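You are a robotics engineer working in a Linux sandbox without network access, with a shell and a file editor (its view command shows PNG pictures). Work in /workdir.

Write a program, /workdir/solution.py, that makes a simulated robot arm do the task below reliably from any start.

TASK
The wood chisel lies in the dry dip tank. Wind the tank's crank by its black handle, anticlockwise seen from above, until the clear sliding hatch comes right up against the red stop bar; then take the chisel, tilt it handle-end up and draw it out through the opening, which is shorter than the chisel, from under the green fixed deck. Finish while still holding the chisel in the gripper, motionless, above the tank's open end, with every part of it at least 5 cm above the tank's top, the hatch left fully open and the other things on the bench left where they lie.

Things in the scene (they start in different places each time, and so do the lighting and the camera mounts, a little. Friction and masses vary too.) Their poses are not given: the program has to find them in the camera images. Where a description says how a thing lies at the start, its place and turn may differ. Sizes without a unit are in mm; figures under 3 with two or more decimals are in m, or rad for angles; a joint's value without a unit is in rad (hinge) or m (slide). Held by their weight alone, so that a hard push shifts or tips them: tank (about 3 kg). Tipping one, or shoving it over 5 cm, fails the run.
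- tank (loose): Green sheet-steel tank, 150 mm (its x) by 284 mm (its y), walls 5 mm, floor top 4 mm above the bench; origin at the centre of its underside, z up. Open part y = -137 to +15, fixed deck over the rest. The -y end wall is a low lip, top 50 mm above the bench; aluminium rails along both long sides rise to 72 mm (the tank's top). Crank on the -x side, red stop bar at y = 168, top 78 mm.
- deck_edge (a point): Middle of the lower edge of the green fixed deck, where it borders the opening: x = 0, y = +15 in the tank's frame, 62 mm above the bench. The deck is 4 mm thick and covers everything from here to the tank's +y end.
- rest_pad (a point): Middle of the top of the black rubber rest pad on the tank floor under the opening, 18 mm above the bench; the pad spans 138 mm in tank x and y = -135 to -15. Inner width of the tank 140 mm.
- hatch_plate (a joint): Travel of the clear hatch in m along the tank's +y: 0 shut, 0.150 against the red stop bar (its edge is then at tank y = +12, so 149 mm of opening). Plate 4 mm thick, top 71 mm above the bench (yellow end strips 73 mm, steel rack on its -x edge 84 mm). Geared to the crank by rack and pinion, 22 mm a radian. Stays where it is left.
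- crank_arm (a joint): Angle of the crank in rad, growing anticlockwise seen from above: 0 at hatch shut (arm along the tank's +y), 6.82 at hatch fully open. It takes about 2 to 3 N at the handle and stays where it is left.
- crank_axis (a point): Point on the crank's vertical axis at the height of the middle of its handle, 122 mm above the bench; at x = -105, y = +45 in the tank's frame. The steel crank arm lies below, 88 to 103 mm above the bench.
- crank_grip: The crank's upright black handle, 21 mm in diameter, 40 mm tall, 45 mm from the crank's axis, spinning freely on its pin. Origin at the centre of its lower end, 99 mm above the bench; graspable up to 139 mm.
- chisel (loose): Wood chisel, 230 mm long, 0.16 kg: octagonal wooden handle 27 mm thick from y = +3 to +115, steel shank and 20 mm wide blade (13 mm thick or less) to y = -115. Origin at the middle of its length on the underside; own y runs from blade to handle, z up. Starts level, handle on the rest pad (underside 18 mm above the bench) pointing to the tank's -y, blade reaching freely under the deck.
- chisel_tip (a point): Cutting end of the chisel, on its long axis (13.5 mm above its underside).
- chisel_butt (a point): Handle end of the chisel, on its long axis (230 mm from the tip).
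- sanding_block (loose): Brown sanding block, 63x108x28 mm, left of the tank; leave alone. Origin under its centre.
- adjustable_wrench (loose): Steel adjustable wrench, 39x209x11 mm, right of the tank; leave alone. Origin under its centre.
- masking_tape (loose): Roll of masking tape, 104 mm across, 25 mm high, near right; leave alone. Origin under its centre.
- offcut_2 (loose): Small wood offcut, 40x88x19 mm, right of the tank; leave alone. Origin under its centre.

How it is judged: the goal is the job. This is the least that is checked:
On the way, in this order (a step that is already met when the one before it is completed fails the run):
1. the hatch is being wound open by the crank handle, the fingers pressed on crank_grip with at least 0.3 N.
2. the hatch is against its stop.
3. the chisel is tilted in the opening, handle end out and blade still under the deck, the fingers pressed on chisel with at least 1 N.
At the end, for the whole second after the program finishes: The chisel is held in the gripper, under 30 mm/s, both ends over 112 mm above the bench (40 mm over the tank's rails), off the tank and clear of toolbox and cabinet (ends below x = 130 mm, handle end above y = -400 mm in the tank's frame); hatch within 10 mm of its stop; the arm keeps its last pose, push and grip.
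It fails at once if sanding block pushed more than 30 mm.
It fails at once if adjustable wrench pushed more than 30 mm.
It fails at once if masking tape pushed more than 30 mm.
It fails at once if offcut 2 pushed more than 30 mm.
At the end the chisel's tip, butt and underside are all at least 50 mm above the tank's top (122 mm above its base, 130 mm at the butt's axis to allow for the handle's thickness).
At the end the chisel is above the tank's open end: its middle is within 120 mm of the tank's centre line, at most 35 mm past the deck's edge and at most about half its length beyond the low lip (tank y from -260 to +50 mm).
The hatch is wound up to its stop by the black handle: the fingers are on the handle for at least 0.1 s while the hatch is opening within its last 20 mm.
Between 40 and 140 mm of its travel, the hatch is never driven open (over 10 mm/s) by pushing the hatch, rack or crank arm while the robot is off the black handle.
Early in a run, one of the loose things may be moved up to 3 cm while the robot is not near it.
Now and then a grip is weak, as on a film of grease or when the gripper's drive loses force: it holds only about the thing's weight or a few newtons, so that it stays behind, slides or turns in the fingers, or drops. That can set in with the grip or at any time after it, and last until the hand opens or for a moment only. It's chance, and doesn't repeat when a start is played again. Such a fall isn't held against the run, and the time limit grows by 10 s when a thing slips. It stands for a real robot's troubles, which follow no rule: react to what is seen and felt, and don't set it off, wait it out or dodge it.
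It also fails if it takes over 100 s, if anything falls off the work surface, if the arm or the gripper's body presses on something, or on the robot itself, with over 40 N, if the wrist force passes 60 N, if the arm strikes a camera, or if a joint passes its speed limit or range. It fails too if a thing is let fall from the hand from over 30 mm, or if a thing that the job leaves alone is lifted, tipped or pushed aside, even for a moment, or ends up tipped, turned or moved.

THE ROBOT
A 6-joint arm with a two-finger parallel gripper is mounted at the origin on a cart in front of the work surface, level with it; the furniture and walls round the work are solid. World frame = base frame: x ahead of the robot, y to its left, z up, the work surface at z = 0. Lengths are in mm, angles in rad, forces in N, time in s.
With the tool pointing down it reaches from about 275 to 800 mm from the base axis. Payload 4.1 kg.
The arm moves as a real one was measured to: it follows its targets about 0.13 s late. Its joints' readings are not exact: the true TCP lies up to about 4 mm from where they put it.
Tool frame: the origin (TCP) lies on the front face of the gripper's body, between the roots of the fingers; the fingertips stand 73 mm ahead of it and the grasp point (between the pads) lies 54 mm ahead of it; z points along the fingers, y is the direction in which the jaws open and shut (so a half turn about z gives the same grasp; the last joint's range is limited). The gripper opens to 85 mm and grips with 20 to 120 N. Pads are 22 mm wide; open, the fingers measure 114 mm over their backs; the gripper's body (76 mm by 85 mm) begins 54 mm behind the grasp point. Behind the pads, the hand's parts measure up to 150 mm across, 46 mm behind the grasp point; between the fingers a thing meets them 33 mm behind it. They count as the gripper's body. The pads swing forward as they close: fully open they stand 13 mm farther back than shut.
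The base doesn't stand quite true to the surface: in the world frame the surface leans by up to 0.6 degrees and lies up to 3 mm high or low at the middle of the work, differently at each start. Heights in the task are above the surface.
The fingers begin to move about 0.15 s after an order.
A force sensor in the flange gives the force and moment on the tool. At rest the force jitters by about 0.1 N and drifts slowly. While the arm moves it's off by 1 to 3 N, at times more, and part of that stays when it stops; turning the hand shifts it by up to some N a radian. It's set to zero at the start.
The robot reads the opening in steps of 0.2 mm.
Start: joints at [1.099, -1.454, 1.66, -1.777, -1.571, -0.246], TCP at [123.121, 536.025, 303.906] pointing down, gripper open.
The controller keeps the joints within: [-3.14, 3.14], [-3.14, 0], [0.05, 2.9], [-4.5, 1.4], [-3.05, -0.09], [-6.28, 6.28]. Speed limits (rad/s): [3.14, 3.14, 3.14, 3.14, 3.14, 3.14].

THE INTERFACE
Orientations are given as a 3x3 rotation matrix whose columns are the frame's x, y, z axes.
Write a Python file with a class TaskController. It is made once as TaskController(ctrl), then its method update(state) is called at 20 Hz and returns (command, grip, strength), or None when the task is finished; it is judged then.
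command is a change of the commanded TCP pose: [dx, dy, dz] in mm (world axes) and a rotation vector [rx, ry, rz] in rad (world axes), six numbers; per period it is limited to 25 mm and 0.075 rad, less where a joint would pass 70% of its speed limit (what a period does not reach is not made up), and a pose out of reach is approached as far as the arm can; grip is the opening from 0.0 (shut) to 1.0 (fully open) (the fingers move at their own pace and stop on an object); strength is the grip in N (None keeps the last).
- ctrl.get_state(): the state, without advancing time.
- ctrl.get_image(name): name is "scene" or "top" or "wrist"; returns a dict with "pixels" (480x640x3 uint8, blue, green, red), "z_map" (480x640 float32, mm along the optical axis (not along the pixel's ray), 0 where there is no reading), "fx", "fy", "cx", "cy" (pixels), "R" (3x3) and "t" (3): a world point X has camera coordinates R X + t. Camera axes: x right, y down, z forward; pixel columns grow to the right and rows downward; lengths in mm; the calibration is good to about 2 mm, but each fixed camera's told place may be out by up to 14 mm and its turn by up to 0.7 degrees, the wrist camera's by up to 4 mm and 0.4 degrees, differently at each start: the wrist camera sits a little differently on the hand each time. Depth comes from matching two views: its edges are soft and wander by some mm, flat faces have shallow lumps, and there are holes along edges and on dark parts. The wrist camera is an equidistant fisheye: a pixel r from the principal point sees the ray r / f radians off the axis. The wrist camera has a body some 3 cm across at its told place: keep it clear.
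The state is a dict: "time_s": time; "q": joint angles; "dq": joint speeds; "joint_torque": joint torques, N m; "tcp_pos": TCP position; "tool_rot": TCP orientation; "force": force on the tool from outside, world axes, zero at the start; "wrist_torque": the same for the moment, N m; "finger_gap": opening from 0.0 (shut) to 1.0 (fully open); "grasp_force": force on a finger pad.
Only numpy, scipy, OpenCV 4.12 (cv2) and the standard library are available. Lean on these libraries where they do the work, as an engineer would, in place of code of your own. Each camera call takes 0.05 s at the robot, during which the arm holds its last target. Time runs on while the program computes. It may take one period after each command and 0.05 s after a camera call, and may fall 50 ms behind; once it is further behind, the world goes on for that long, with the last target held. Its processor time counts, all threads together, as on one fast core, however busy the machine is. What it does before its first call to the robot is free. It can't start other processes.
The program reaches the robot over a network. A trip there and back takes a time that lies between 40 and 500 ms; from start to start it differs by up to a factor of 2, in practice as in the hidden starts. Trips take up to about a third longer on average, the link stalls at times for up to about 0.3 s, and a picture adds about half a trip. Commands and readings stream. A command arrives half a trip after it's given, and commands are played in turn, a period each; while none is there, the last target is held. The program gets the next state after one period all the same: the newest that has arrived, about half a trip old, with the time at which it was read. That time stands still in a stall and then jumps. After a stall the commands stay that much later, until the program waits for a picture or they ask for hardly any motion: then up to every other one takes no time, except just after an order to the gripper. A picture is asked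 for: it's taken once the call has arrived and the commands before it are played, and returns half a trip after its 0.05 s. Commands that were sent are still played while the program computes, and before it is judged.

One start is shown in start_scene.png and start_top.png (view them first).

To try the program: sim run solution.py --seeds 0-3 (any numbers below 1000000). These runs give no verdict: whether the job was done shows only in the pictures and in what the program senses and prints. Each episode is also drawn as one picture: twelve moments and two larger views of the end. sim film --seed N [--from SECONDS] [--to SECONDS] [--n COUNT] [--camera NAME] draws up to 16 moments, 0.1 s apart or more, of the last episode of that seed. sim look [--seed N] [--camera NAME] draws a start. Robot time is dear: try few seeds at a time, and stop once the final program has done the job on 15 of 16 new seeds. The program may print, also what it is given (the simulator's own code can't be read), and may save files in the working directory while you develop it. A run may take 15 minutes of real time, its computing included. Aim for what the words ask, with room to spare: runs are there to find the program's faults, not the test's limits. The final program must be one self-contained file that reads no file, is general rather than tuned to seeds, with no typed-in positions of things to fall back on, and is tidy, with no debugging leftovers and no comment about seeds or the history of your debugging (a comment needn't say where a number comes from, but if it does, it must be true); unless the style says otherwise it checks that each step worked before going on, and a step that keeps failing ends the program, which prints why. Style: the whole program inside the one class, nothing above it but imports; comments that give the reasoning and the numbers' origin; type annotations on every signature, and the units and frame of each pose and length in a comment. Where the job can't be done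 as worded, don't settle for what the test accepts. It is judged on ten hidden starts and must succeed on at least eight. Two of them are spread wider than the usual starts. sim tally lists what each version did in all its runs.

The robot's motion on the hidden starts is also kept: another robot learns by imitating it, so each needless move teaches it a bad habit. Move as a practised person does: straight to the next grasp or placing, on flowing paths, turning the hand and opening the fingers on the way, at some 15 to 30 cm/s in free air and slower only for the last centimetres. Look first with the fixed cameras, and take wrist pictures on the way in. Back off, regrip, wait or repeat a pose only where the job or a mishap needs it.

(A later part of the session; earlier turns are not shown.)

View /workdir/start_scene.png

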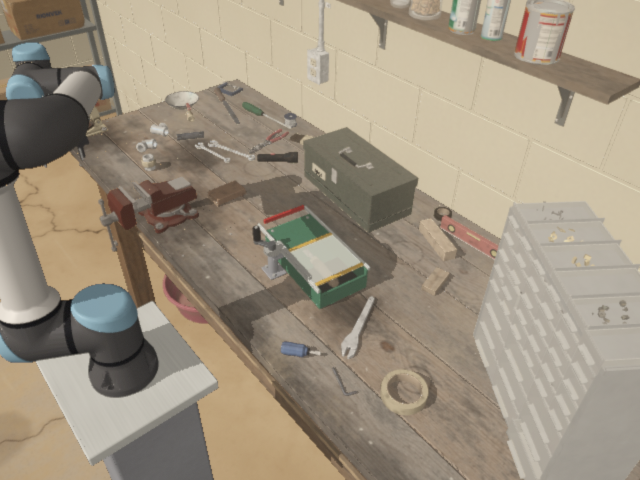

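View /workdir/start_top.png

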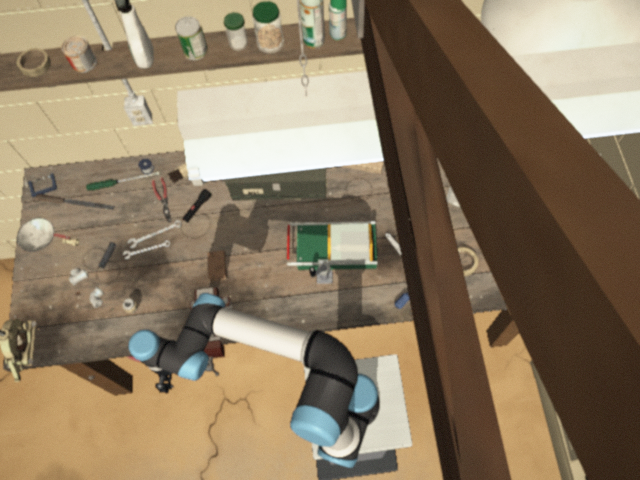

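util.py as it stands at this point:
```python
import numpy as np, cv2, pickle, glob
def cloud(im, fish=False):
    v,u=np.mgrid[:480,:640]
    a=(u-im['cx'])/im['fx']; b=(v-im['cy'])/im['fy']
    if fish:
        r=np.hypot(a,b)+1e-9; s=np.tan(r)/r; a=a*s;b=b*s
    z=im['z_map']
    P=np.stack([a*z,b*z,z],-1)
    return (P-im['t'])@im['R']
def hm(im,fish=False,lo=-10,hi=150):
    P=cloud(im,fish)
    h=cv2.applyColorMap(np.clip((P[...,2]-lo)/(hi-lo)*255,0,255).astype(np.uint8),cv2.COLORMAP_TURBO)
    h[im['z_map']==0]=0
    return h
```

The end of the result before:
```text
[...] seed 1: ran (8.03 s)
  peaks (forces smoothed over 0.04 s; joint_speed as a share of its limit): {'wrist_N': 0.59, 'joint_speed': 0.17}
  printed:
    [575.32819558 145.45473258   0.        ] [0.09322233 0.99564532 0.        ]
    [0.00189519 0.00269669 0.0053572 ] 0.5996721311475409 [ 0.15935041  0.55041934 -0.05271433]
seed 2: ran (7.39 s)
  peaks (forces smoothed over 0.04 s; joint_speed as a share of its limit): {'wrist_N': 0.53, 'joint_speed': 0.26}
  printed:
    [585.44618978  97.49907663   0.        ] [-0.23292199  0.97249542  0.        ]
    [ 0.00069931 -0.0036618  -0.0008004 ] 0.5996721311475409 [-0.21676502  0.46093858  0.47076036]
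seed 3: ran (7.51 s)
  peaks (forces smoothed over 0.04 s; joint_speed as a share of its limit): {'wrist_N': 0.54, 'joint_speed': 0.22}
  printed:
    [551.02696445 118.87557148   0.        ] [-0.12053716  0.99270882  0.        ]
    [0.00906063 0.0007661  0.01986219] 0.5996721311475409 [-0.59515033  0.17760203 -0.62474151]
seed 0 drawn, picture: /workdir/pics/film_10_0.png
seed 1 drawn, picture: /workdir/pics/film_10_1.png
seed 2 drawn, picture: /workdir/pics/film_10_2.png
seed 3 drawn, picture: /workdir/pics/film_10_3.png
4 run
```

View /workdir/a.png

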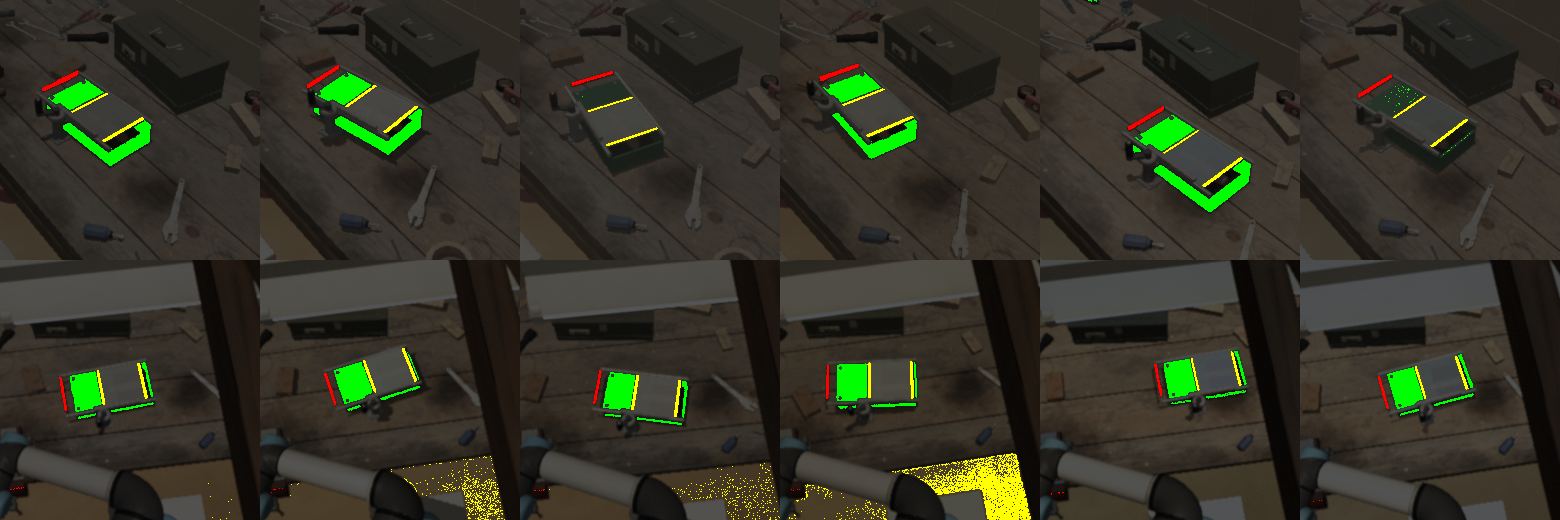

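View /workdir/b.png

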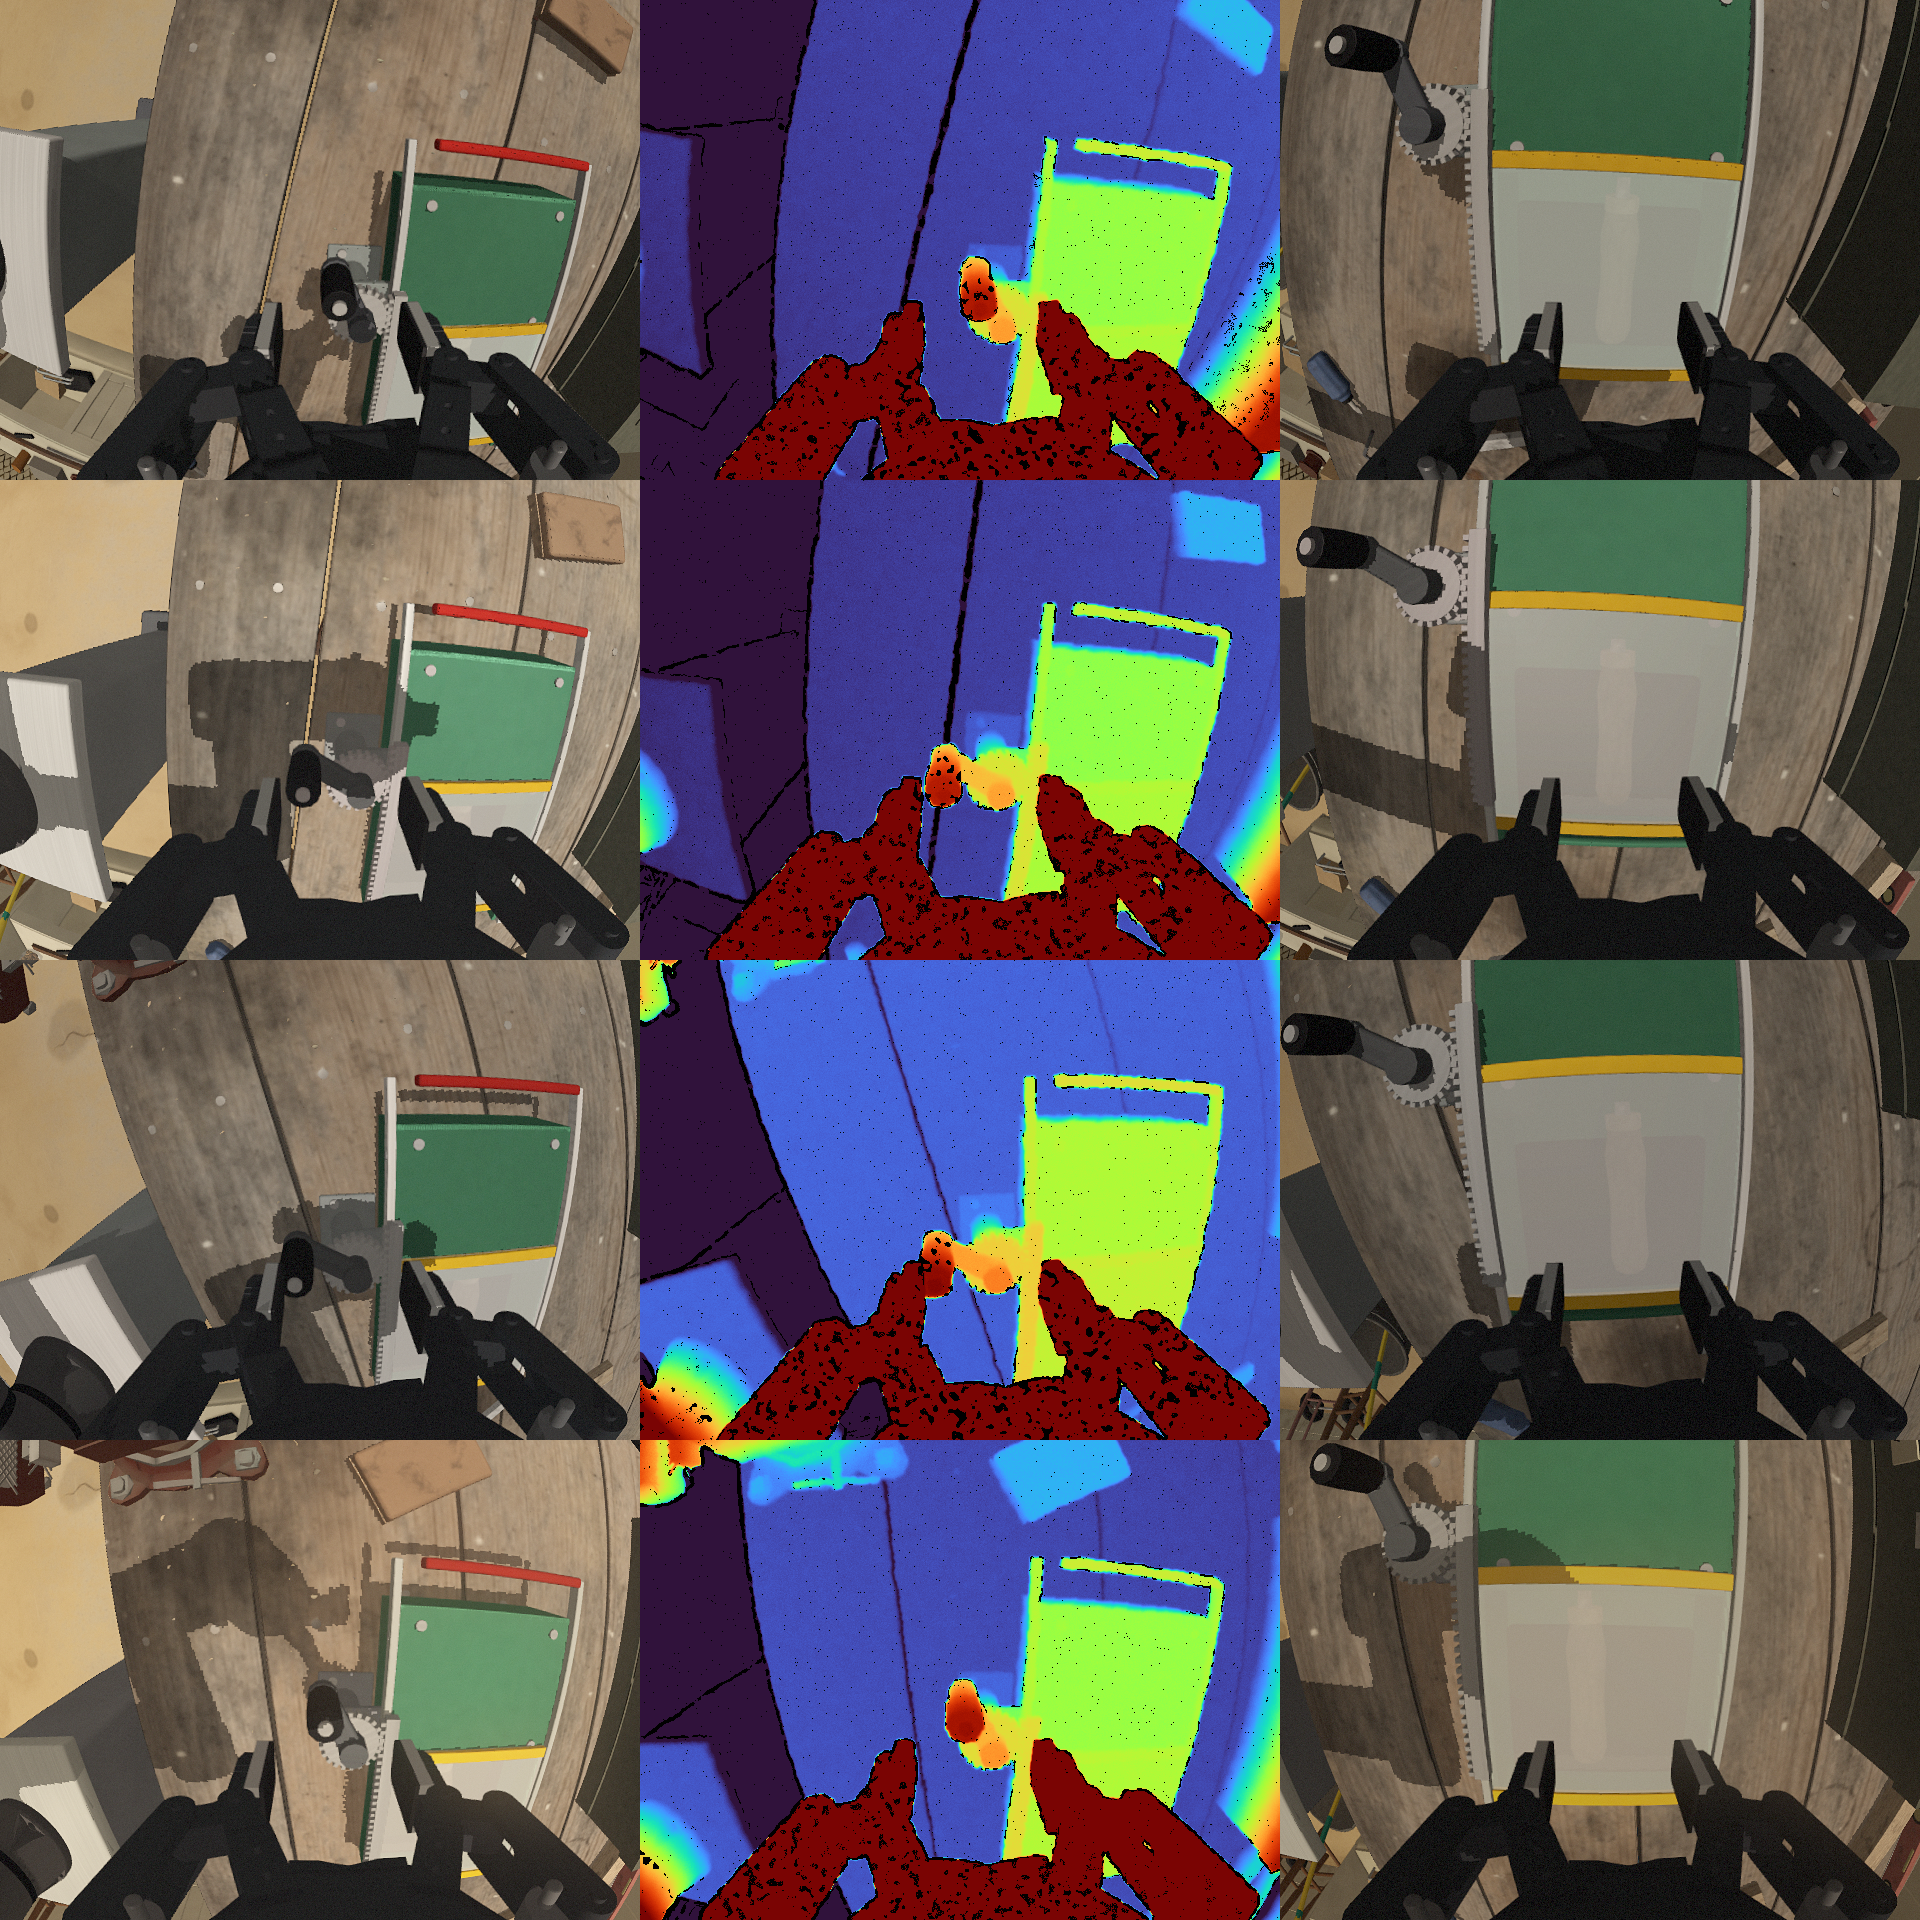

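```bash
cd /workdir; cat >> util.py <<'E'
def proj(im,X,fish=True):
    C=X@im['R'].T+im['t'];r=np.hypot(C[...,0],C[...,1])+1e-9
    s=np.arctan2(r,C[...,2])/r if fish else 1/C[...,2]
    return np.stack([C[...,0]*s*im['fx']+im['cx'],C[...,1]*s*im['fy']+im['cy']],-1)
def rays(im,fish=True):
    j=dict(im);j['z_map']=np.ones((480,640));c=-im['R'].T@im['t']
    return c,cloud(j,fish)-c
def plane(P):
    m=abs(P[:,2]-np.median(P[:,2]))<10
    for t in (5,3,2,2):
        A=np.c_[P[:,:2],np.ones(len(P))];k=np.linalg.lstsq(A[m],P[m,2],rcond=None)[0];r=A@k-P[:,2];m=abs(r)<t
    return k,r[m].std()
E
cat > v3.py <<'E'
from util import *
np.set_printoptions(precision=3,suppress=True)
out=[]
for f in sorted(glob.glob('d/h_*')):
    d=pickle.load(open(f,'rb'));im=d['w1'];P=cloud(im,True);ok=im['z_map']>0
    k,sd=plane(P[ok&(abs(P[...,2])<15)&(np.linalg.norm(P-d['o'],axis=-1)<350)]);H=P[...,2]-P[...,:2]@k[:2]-k[2]
    h,s,v=cv2.split(cv2.cvtColor(im['pixels'],cv2.COLOR_BGR2HSV))
    g=(h>45)&(h<90)&(s>50)&(H>55)&ok; red=((h<7)|(h>172))&(s>130)&(v>70); red[:,:300]=0
    y=(h>17)&(h<36)&(s>130)&(v>80)&(H>55)&(H<90)
    c,D=rays(im)
    def at(z):
        t=(c[:2]@k[:2]+k[2]+z-c[2])/(D[...,2]-D[...,:2]@k[:2]);return c+t[...,None]*D
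    Q=at(76)[red][:,:2];m=Q.mean(0);ex=np.linalg.svd(Q-m,full_matrices=False)[2][0];ex*=np.sign(ex[0]);ey=np.array([-ex[1],ex[0]])
    Y=at(73)[y][:,:2];e2=np.linalg.svd(Y-Y.mean(0),full_matrices=False)[2][0]
    print('plane',k[:2],d['o'][:2]@k[:2]+k[2],sd,'deck',np.median(H[g]),'red',np.median(H[red&ok]),'yel',np.median(H[y]),np.arctan(ex[1]/ex[0]),np.arctan(e2[1]/e2[0]))
    o=m-168*ey-8*ex
    print(' red x',np.percentile((Q-o)@ex,[0.2,99.8]),np.percentile((Q-o)@ey,[1,99]),'yel',np.percentile((Y-o)@ex,[.3,99.7]),np.percentile((Y-o)@ey,[1,99]))
    row=[]
    for I,z in ((im,72),(im,103),(d['w2'],72)):
        xx,yy=np.meshgrid(np.arange(-170,100,.5),np.arange(190,-50,-.5));W=o+xx[...,None]*ex+yy[...,None]*ey
        uv=proj(I,np.dstack([W,W@k[:2]+k[2]+z])).astype(np.float32)
        O=cv2.remap(I['pixels'],uv,None,cv2.INTER_LINEAR)
        for x,yv in((-105,45),(-75,142),(75,142),(-75,0),(75,0),(0,168)): cv2.drawMarker(O,(int((x+170)*2),int((190-yv)*2)),(255,0,255),0,14)
        row.append(O)
    out.append(np.hstack(row))
cv2.imwrite('a.png',np.vstack(out[:3]))
E
python3 v3.py
```

View /workdir/a.png

```text
plane [0.008 0.006] 1.4353140636984607 0.7554904935845619 deck 66.2131310176153 red 77.30475007642553 yel 72.71989060575768 0.1890337256730775 -1.00813767788429
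 red x [-53.913  82.133] [164.018 171.949] yel [-20.583  82.333] [-128.92    26.953]
plane [ 0.011 -0.001] 1.2409693986511776 0.7573627055596028 deck 65.98121128383211 red 77.20507474454465 yel 72.58839188028989 0.03497059412872543 -0.39450281352365346
 red x [-53.113  83.163] [162.639 174.137] yel [-33.077  88.288] [-113.15    40.915]
plane [-0.002  0.004] 7.492133546577837 0.7520140630750318 deck 65.66741332652003 red 76.766237352791 yel 72.32984240124614 -0.242271028906494 -0.2561074734046038
 red x [-52.438  82.399] [164.23  171.738] yel [-46.68   81.903] [28.762 39.687]
plane [-0.006 -0.004] 2.4693696643577874 0.7526099535453153 deck 66.01218137601485 red 77.16549836313422 yel 72.6617082499167 -0.9491635757369162 -1.2391022307309552
 red x [-74.024 588.057] [123.797 223.231] yel [ 49.13  216.531] [ -4.018 125.538]
```

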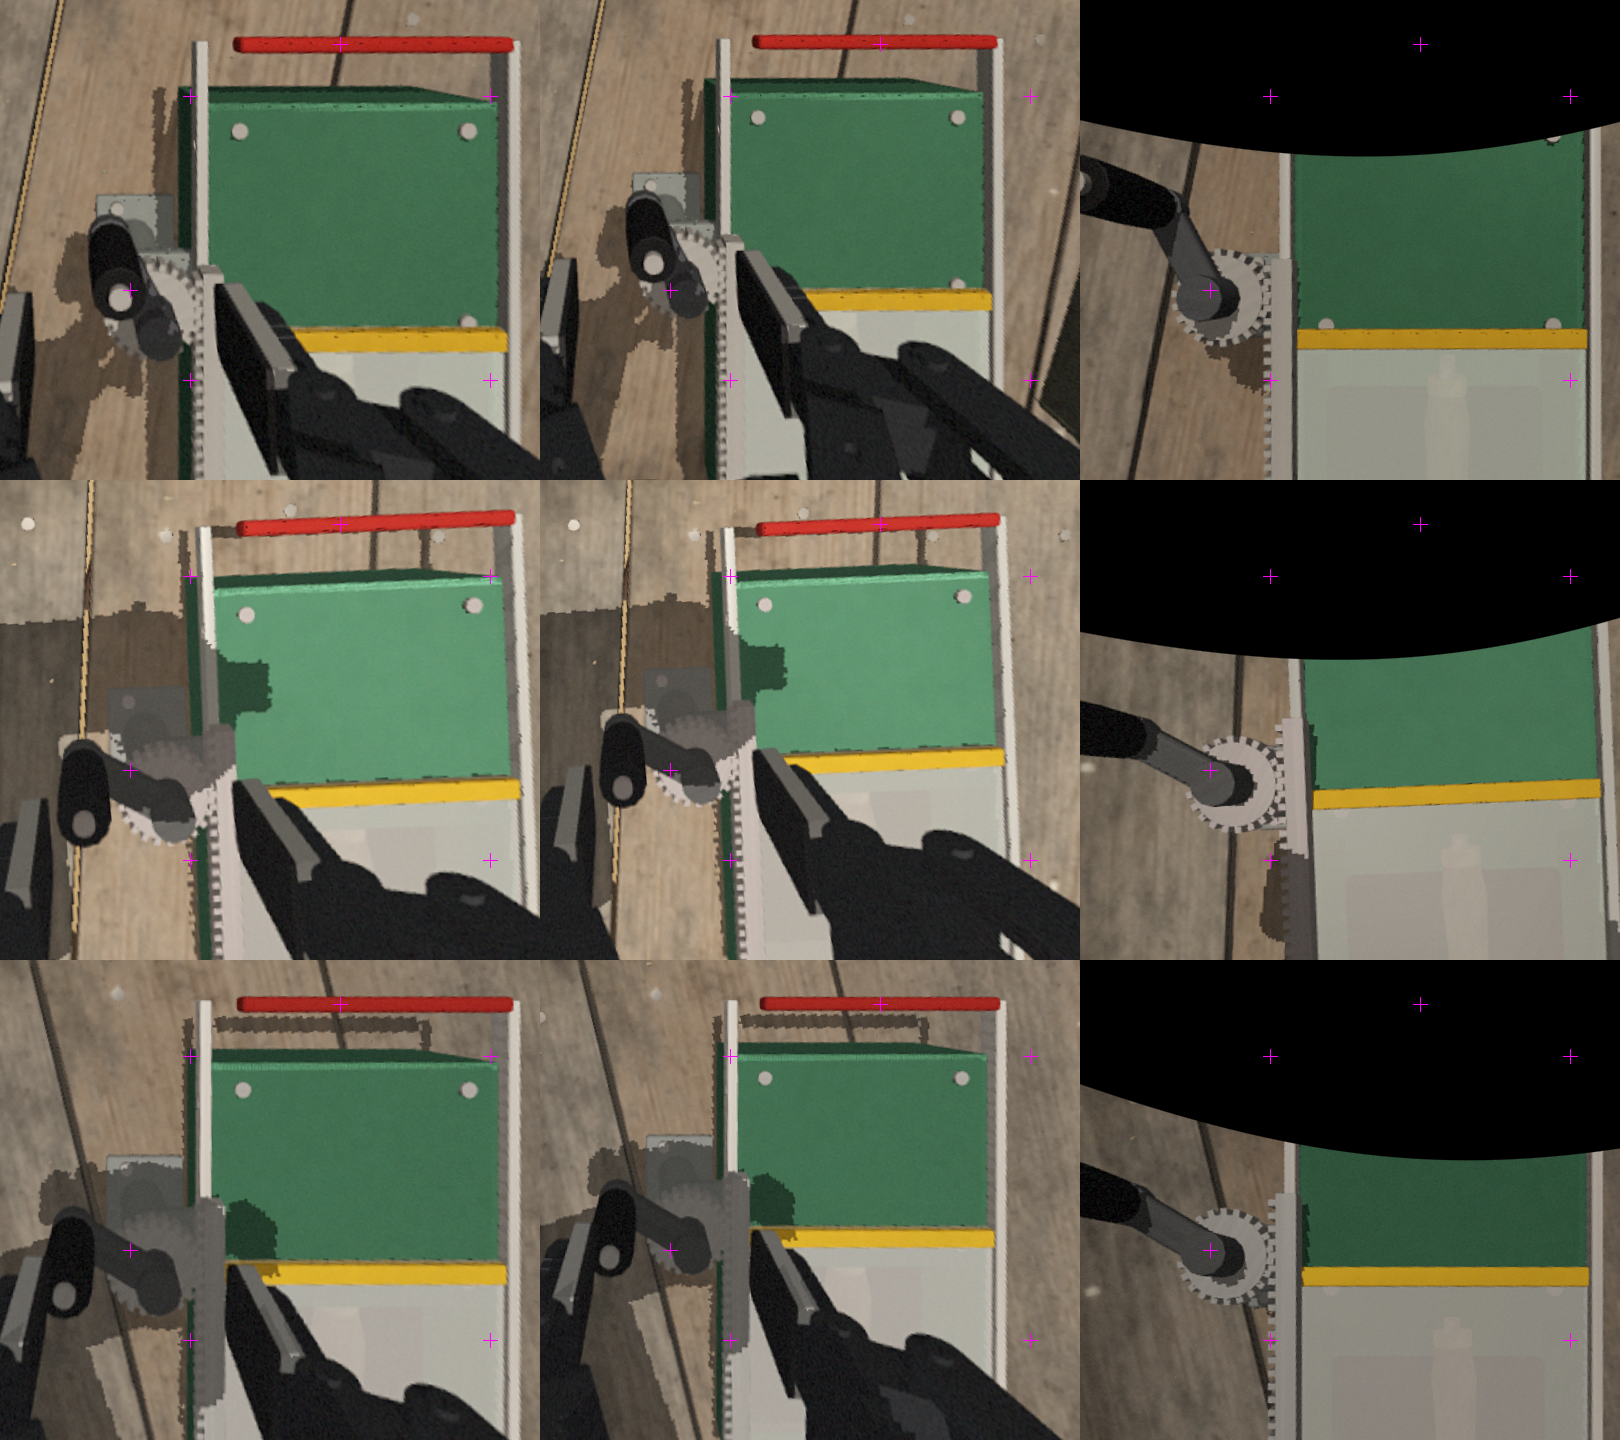

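```bash
cd /workdir; cat > v4.py <<'E'
from util import *
from scipy.spatial import cKDTree
np.set_printoptions(precision=2,suppress=True)
out=[];ref=None
for f in sorted(glob.glob('d/h_*')):
  d=pickle.load(open(f,'rb'))
  for w,s in(('w1','s1'),('w2','s2')):
    im=d[w];st=d[s];P=cloud(im,True);T=(P-st['tcp_pos'])@st['tool_rot'];ok=im['z_map']>0
    m=ok&(T[...,2]<80)&(T[...,2]>-10)&(abs(T[...,0])<45)&(abs(T[...,1])<80)
    Q=T[m]
    if ref is None: ref=Q;tree=cKDTree(Q)
    t=np.zeros(3);q=Q[::5]
    for i in range(60):
        dd,j=tree.query(q+t);k=dd<4;t+=(ref[j]-q-t)[k].mean(0)
    F=Q[Q[:,2]>48];L=F[F[:,1]<0];R=F[F[:,1]>0]
    print(w,'icp',-t,'x',np.percentile(F[:,0],[50,80,90]),'y',round((np.percentile(L[:,1],90)+np.percentile(R[:,1],10))/2,2),np.percentile(R[:,1],[10,30]),'z',np.percentile(F[:,2],[95,99]))
    if w=='w1':
        I=np.zeros((400,1200,3),np.uint8)
        I[np.clip((Q[:,2]+10)*4,0,399).astype(int),np.clip((Q[:,1]+80)*4,0,639).astype(int)]=cv2.applyColorMap(np.clip((Q[:,0]+20)*6,0,255).astype(np.uint8)[None],cv2.COLORMAP_TURBO)[0]
        I[np.clip((Q[:,2]+10)*4,0,399).astype(int),np.clip((Q[:,0]+45)*4+640,0,1199).astype(int)]=255
        out.append(np.hstack([I[:,:1000],cv2.resize(cv2.convertScaleAbs(d['w2']['pixels'][280:380,220:470],alpha=1.5),None,fx=4,fy=4)]))
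cv2.imwrite('a.png',np.vstack(out))
E
python3 v4.py
```

View /workdir/a.png

```text
w1 icp [-0. -0. -0.] x [2.75 6.67 7.  ] y -0.16 [25.41 25.79] z [70.2  76.89]
w2 icp [-0.04 -0.02  0.  ] x [2.86 6.73 7.08] y -0.23 [25.41 25.87] z [71.19 77.52]
w1 icp [ 3.5  -0.12 -1.9 ] x [ 6.28 10.11 10.43] y -0.55 [25.03 25.31] z [69.81 76.19]
w2 icp [ 3.51 -0.19 -1.96] x [ 6.36 10.14 10.5 ] y -0.54 [25.06 25.36] z [71.88 76.95]
w1 icp [ 1.47  0.94 -2.2 ] x [4.07 8.19 8.57] y 0.44 [25.94 26.25] z [71.98 77.73]
w2 icp [ 1.46  0.99 -1.88] x [4.25 8.41 8.81] y 0.37 [25.91 26.2 ] z [71.43 77.74]
w1 icp [ 1.62 -3.05 -1.1 ] x [4.53 8.43 8.76] y -3.32 [22.17 22.46] z [69.67 76.35]
w2 icp [ 1.6  -3.11 -1.  ] x [4.5  8.42 8.79] y -3.4 [22.12 22.44] z [69.93 77.47]
```

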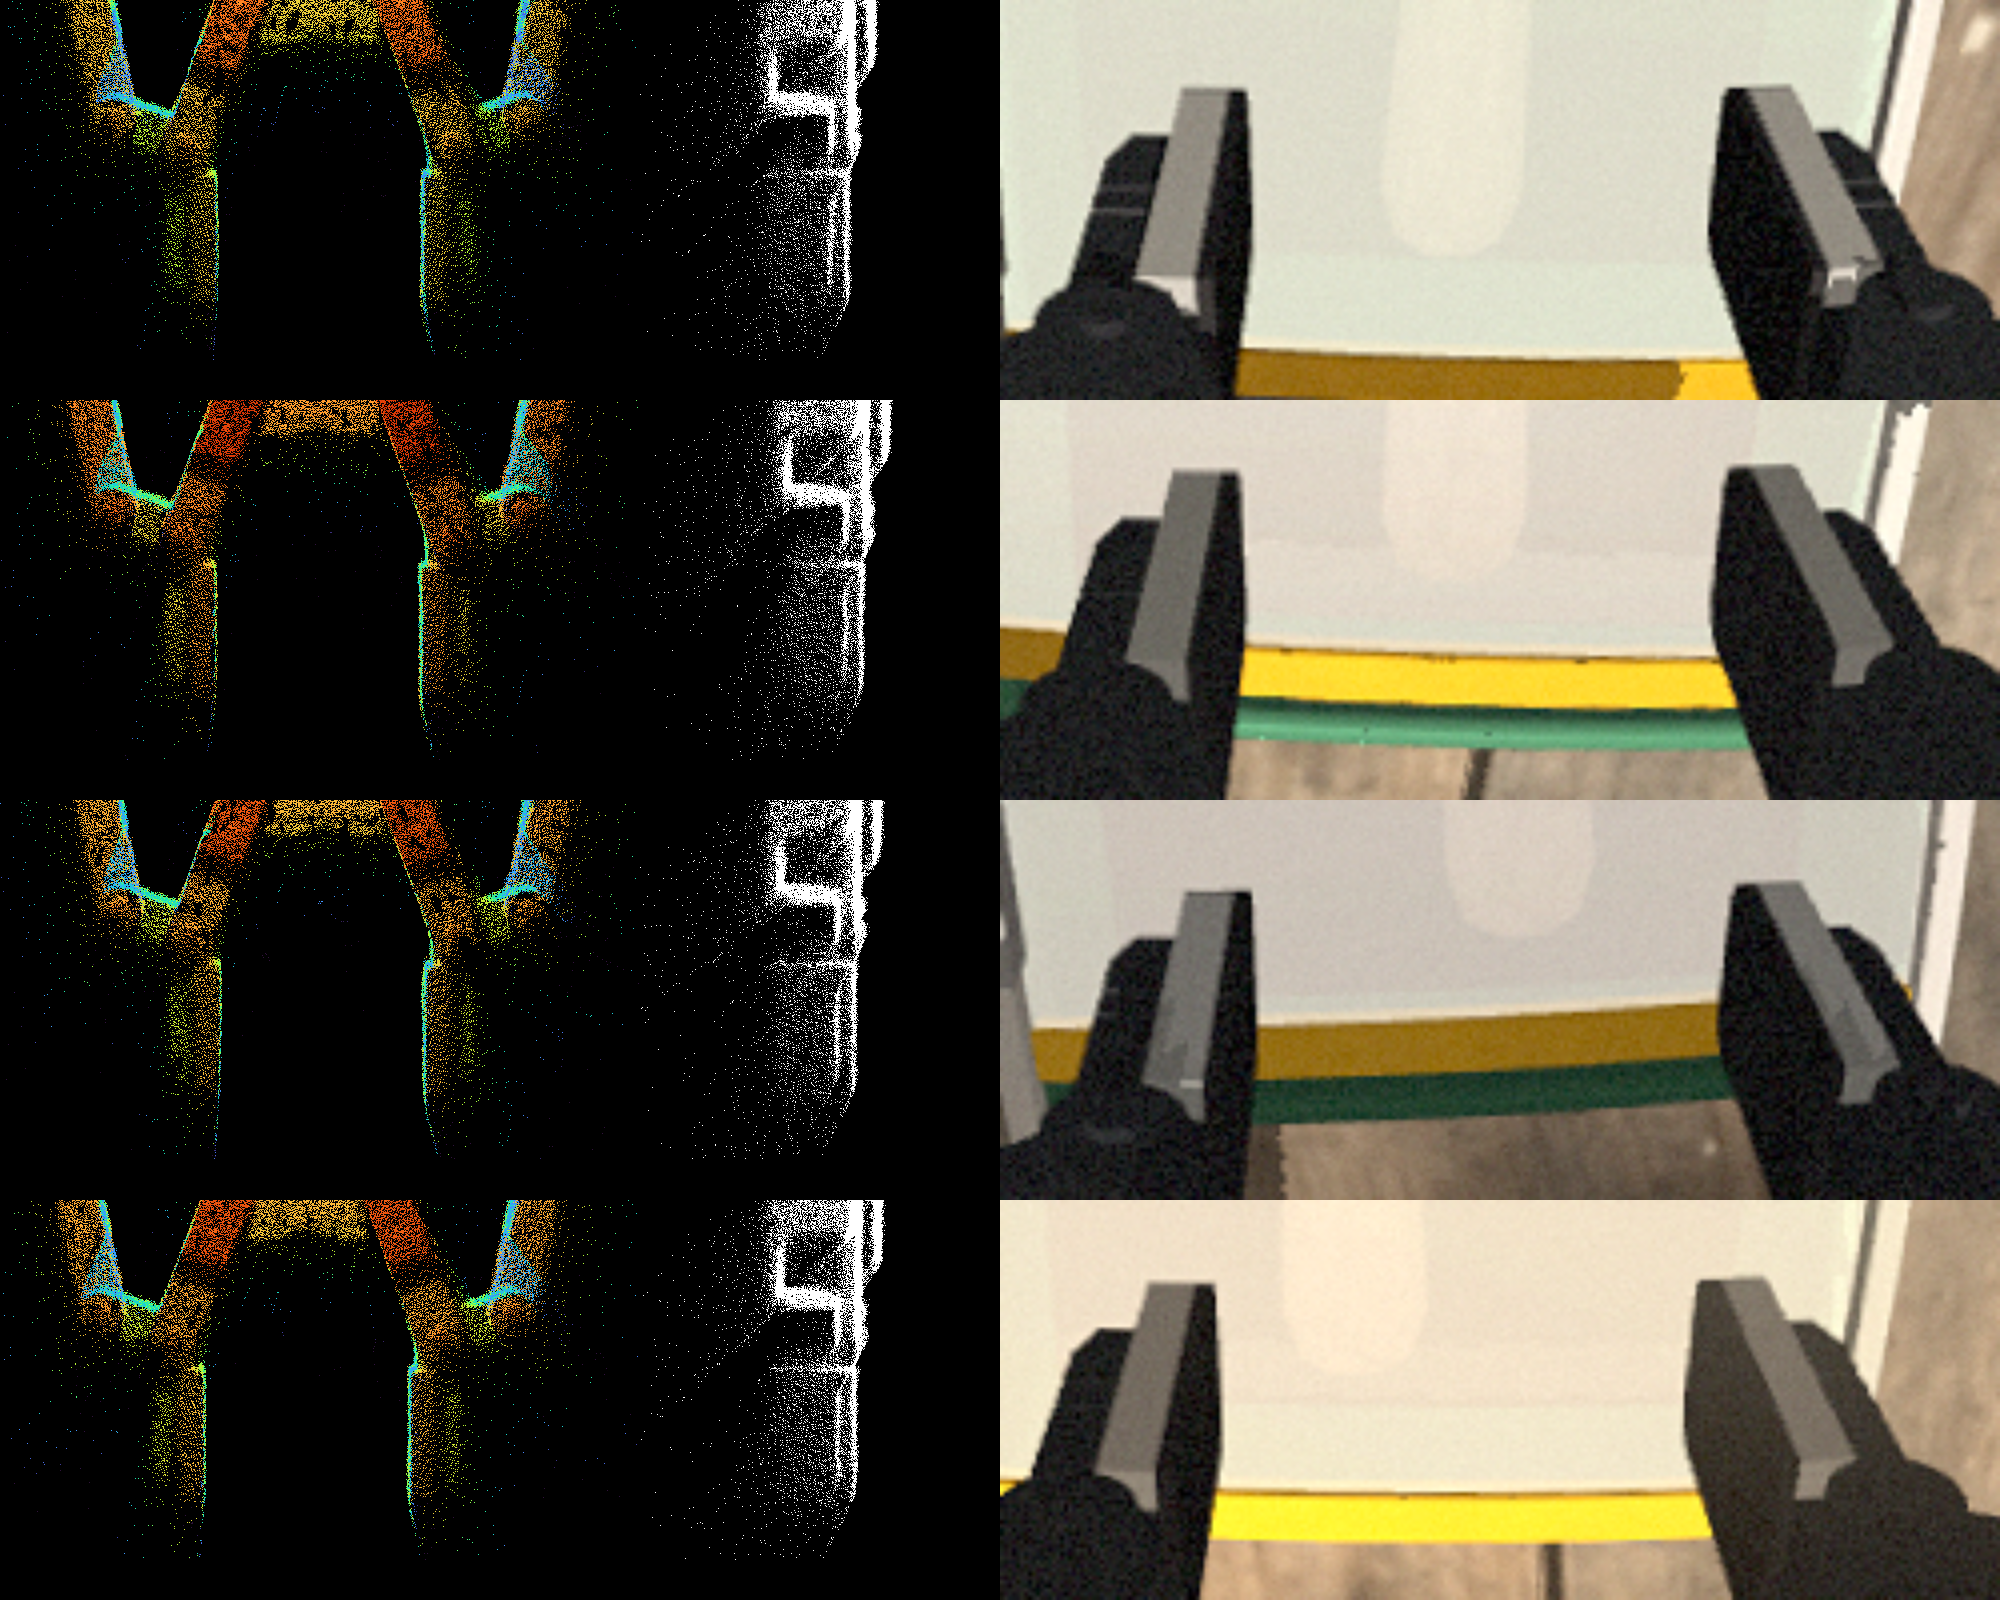

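```bash
cd /workdir; cat > v5.py <<'E'
from util import *
np.set_printoptions(precision=2,suppress=True)
out=[]
for f in sorted(glob.glob('d/h_*')):
    d=pickle.load(open(f,'rb'));im=d['w1'];P=cloud(im,True);ok=im['z_map']>0
    k,sd=plane(P[ok&(abs(P[...,2])<15)&(np.linalg.norm(P-d['o'],axis=-1)<350)]);H=P[...,2]-P[...,:2]@k[:2]-k[2]
    h,s,v=cv2.split(cv2.cvtColor(im['pixels'],cv2.COLOR_BGR2HSV))
    red=((h<7)|(h>172))&(s>130)&(v>50)
    n,lab,stt,_=cv2.connectedComponentsWithStats(red.astype(np.uint8)); stt[stt[:,0]<380,4]=0; red=lab==np.argmax(stt[:,4])
    y=(h>17)&(h<36)&(s>130)&(v>80)&(H>55)&(H<90); y[380:]=0
    def at(z,I=im):
        c,D=rays(I);t=(c[:2]@k[:2]+k[2]+z-c[2])/(D[...,2]-D[...,:2]@k[:2]);return (c+t[...,None]*D)[...,:2]
    Q=at(75)[red];m=Q.mean(0);ex=np.linalg.svd(Q-m,full_matrices=False)[2][0];ex*=np.sign(ex[0]);ey=np.array([-ex[1],ex[0]]);E=np.c_[ex,ey]
    o=m-168*ey-6*ex
    w2=d['w2'];h2,s2,v2=cv2.split(cv2.cvtColor(w2['pixels'],cv2.COLOR_BGR2HSV));y2=(h2>17)&(h2<36)&(s2>150)&(v2>80);y2[250:]=0;y2[:,:180]=0;y2[:,500:]=0
    Y2=(at(73,w2)[y2]-o)@E; Y=(at(73)[y]-o)@E
    print('red',np.percentile((Q-o)@E,[.3,99.7],axis=0).T.ravel(),'Y1',np.percentile(Y[:,1],[1,50,99]),'Y2',np.percentile(Y2,[.3,50,99.7],axis=0).T.ravel(),np.polyfit(*Y.T,1)[0]*100,np.polyfit(*Y2.T,1)[0]*100)
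    T=(P[...,:2]-o)@E
    hub=ok&(np.linalg.norm(T-[-105,45],axis=-1)<14)&(H>101)&(H<115);print(' hub',T[hub].mean(0),np.percentile(H[hub],[10,50,90]))
    top=ok&(np.linalg.norm(T-[-105,45],axis=-1)<60)&(H>134)&(H<146);c0=np.median(T[top],0)
    A=(at(141)-o)@E;reg=np.linalg.norm(A-c0,axis=-1)<8;cap=reg&(v>(np.percentile(v[reg],10)+np.percentile(v[reg],90))/2)
    c1=A[cap].mean(0);a=c1-[-105,45]
    print(' top',c0,np.percentile(H[top],[10,50,90]),'cap',c1,np.median(H[cap&ok]),'r',np.linalg.norm(a),'travel',np.arctan2(-a[0],a[1])*22,np.median(Y[:,1])-np.arctan2(-a[0],a[1])*22)
    for sx in(-1,1):
        rl=ok&(abs(T[...,0]-sx*76)<8)&(T[...,1]>146)&(T[...,1]<162)&(H>69)&(H<75);print('  rail',np.median(T[rl][:,0]),end='')
        A=(at(67.5)-o)@E;rv=(np.linalg.norm(A-[sx*58,126],axis=-1)<9)&(s<50);print('  rivet',A[rv].mean(0))
E
python3 v5.py
```

```text
red [-55.51  81.19 163.9  172.09] Y1 [15.16 21.22 27.04] Y2 [-62.73   7.12  80.89  16.02  21.05  26.07] -0.3854190302037528 0.14003519500900058
 hub [-99.07  43.06] [102.12 103.1  104.04]
 top [-118.82   81.92] [136.39 139.24 142.07] cap [-119.08   79.85] 141.88879205604974 r 37.59168302912751 travel 8.44803640123896 12.773396790147062
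  rail -71.89401888352852  rivet [-53.7  124.39]
  rail 83.11665816111687  rivet [ 64.03 124.29]
red [-55.17  81.44 164.02 171.89] Y1 [28.02 33.64 38.46] Y2 [-61.49   8.11  81.21  27.93  32.81  37.53] -0.8513088388756704 -0.061531682604609145
 hub [-98.57  42.98] [101.81 102.72 103.58]
 top [-136.54   66.71] [136.24 138.84 141.72] cap [-136.37   64.23] 141.36688449140334 r 36.79617531706904 travel 22.459859576363534 11.182018809094593
  rail -70.79689000889431  rivet [-54.96 124.93]
  rail 83.23290755706208  rivet [ 64.09 124.43]
red [-54.68  80.64 164.13 171.82] Y1 [28.79 34.3  39.7 ] Y2 [-61.1    8.26  81.15  27.2   32.01  36.8 ] -0.7857032706133064 -0.09824835615146643
 hub [-98.19  43.28] [101.45 102.29 103.09]
 top [-133.68   67.36] [136.22 138.49 141.21] cap [-134.8    65.26] 140.7638878358452 r 36.0351853992015 travel 21.423404150555537 12.88092659755198
  rail -70.86296441847593  rivet [-54.98 124.98]
  rail 83.006740992456  rivet [ 63.6  124.51]
red [-55.64  80.5  164.22 171.83] Y1 [16.02 21.91 27.54] Y2 [-63.1    7.01  79.72  15.76  20.71  25.44] -0.5458049836438791 -0.08652242829158069
 hub [-99.25  43.38] [101.8  102.86 103.79]
 top [-119.64   83.09] [136.28 138.95 141.48] cap [-119.23   80.22] 141.54416288403038 r 37.9821999112877 travel 8.446656344502369 13.46165902052601
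  rail -72.03097275570303  rivet [-52.04 124.34]
  rail 83.41270002328953  rivet [ 63.71 124.44]
```

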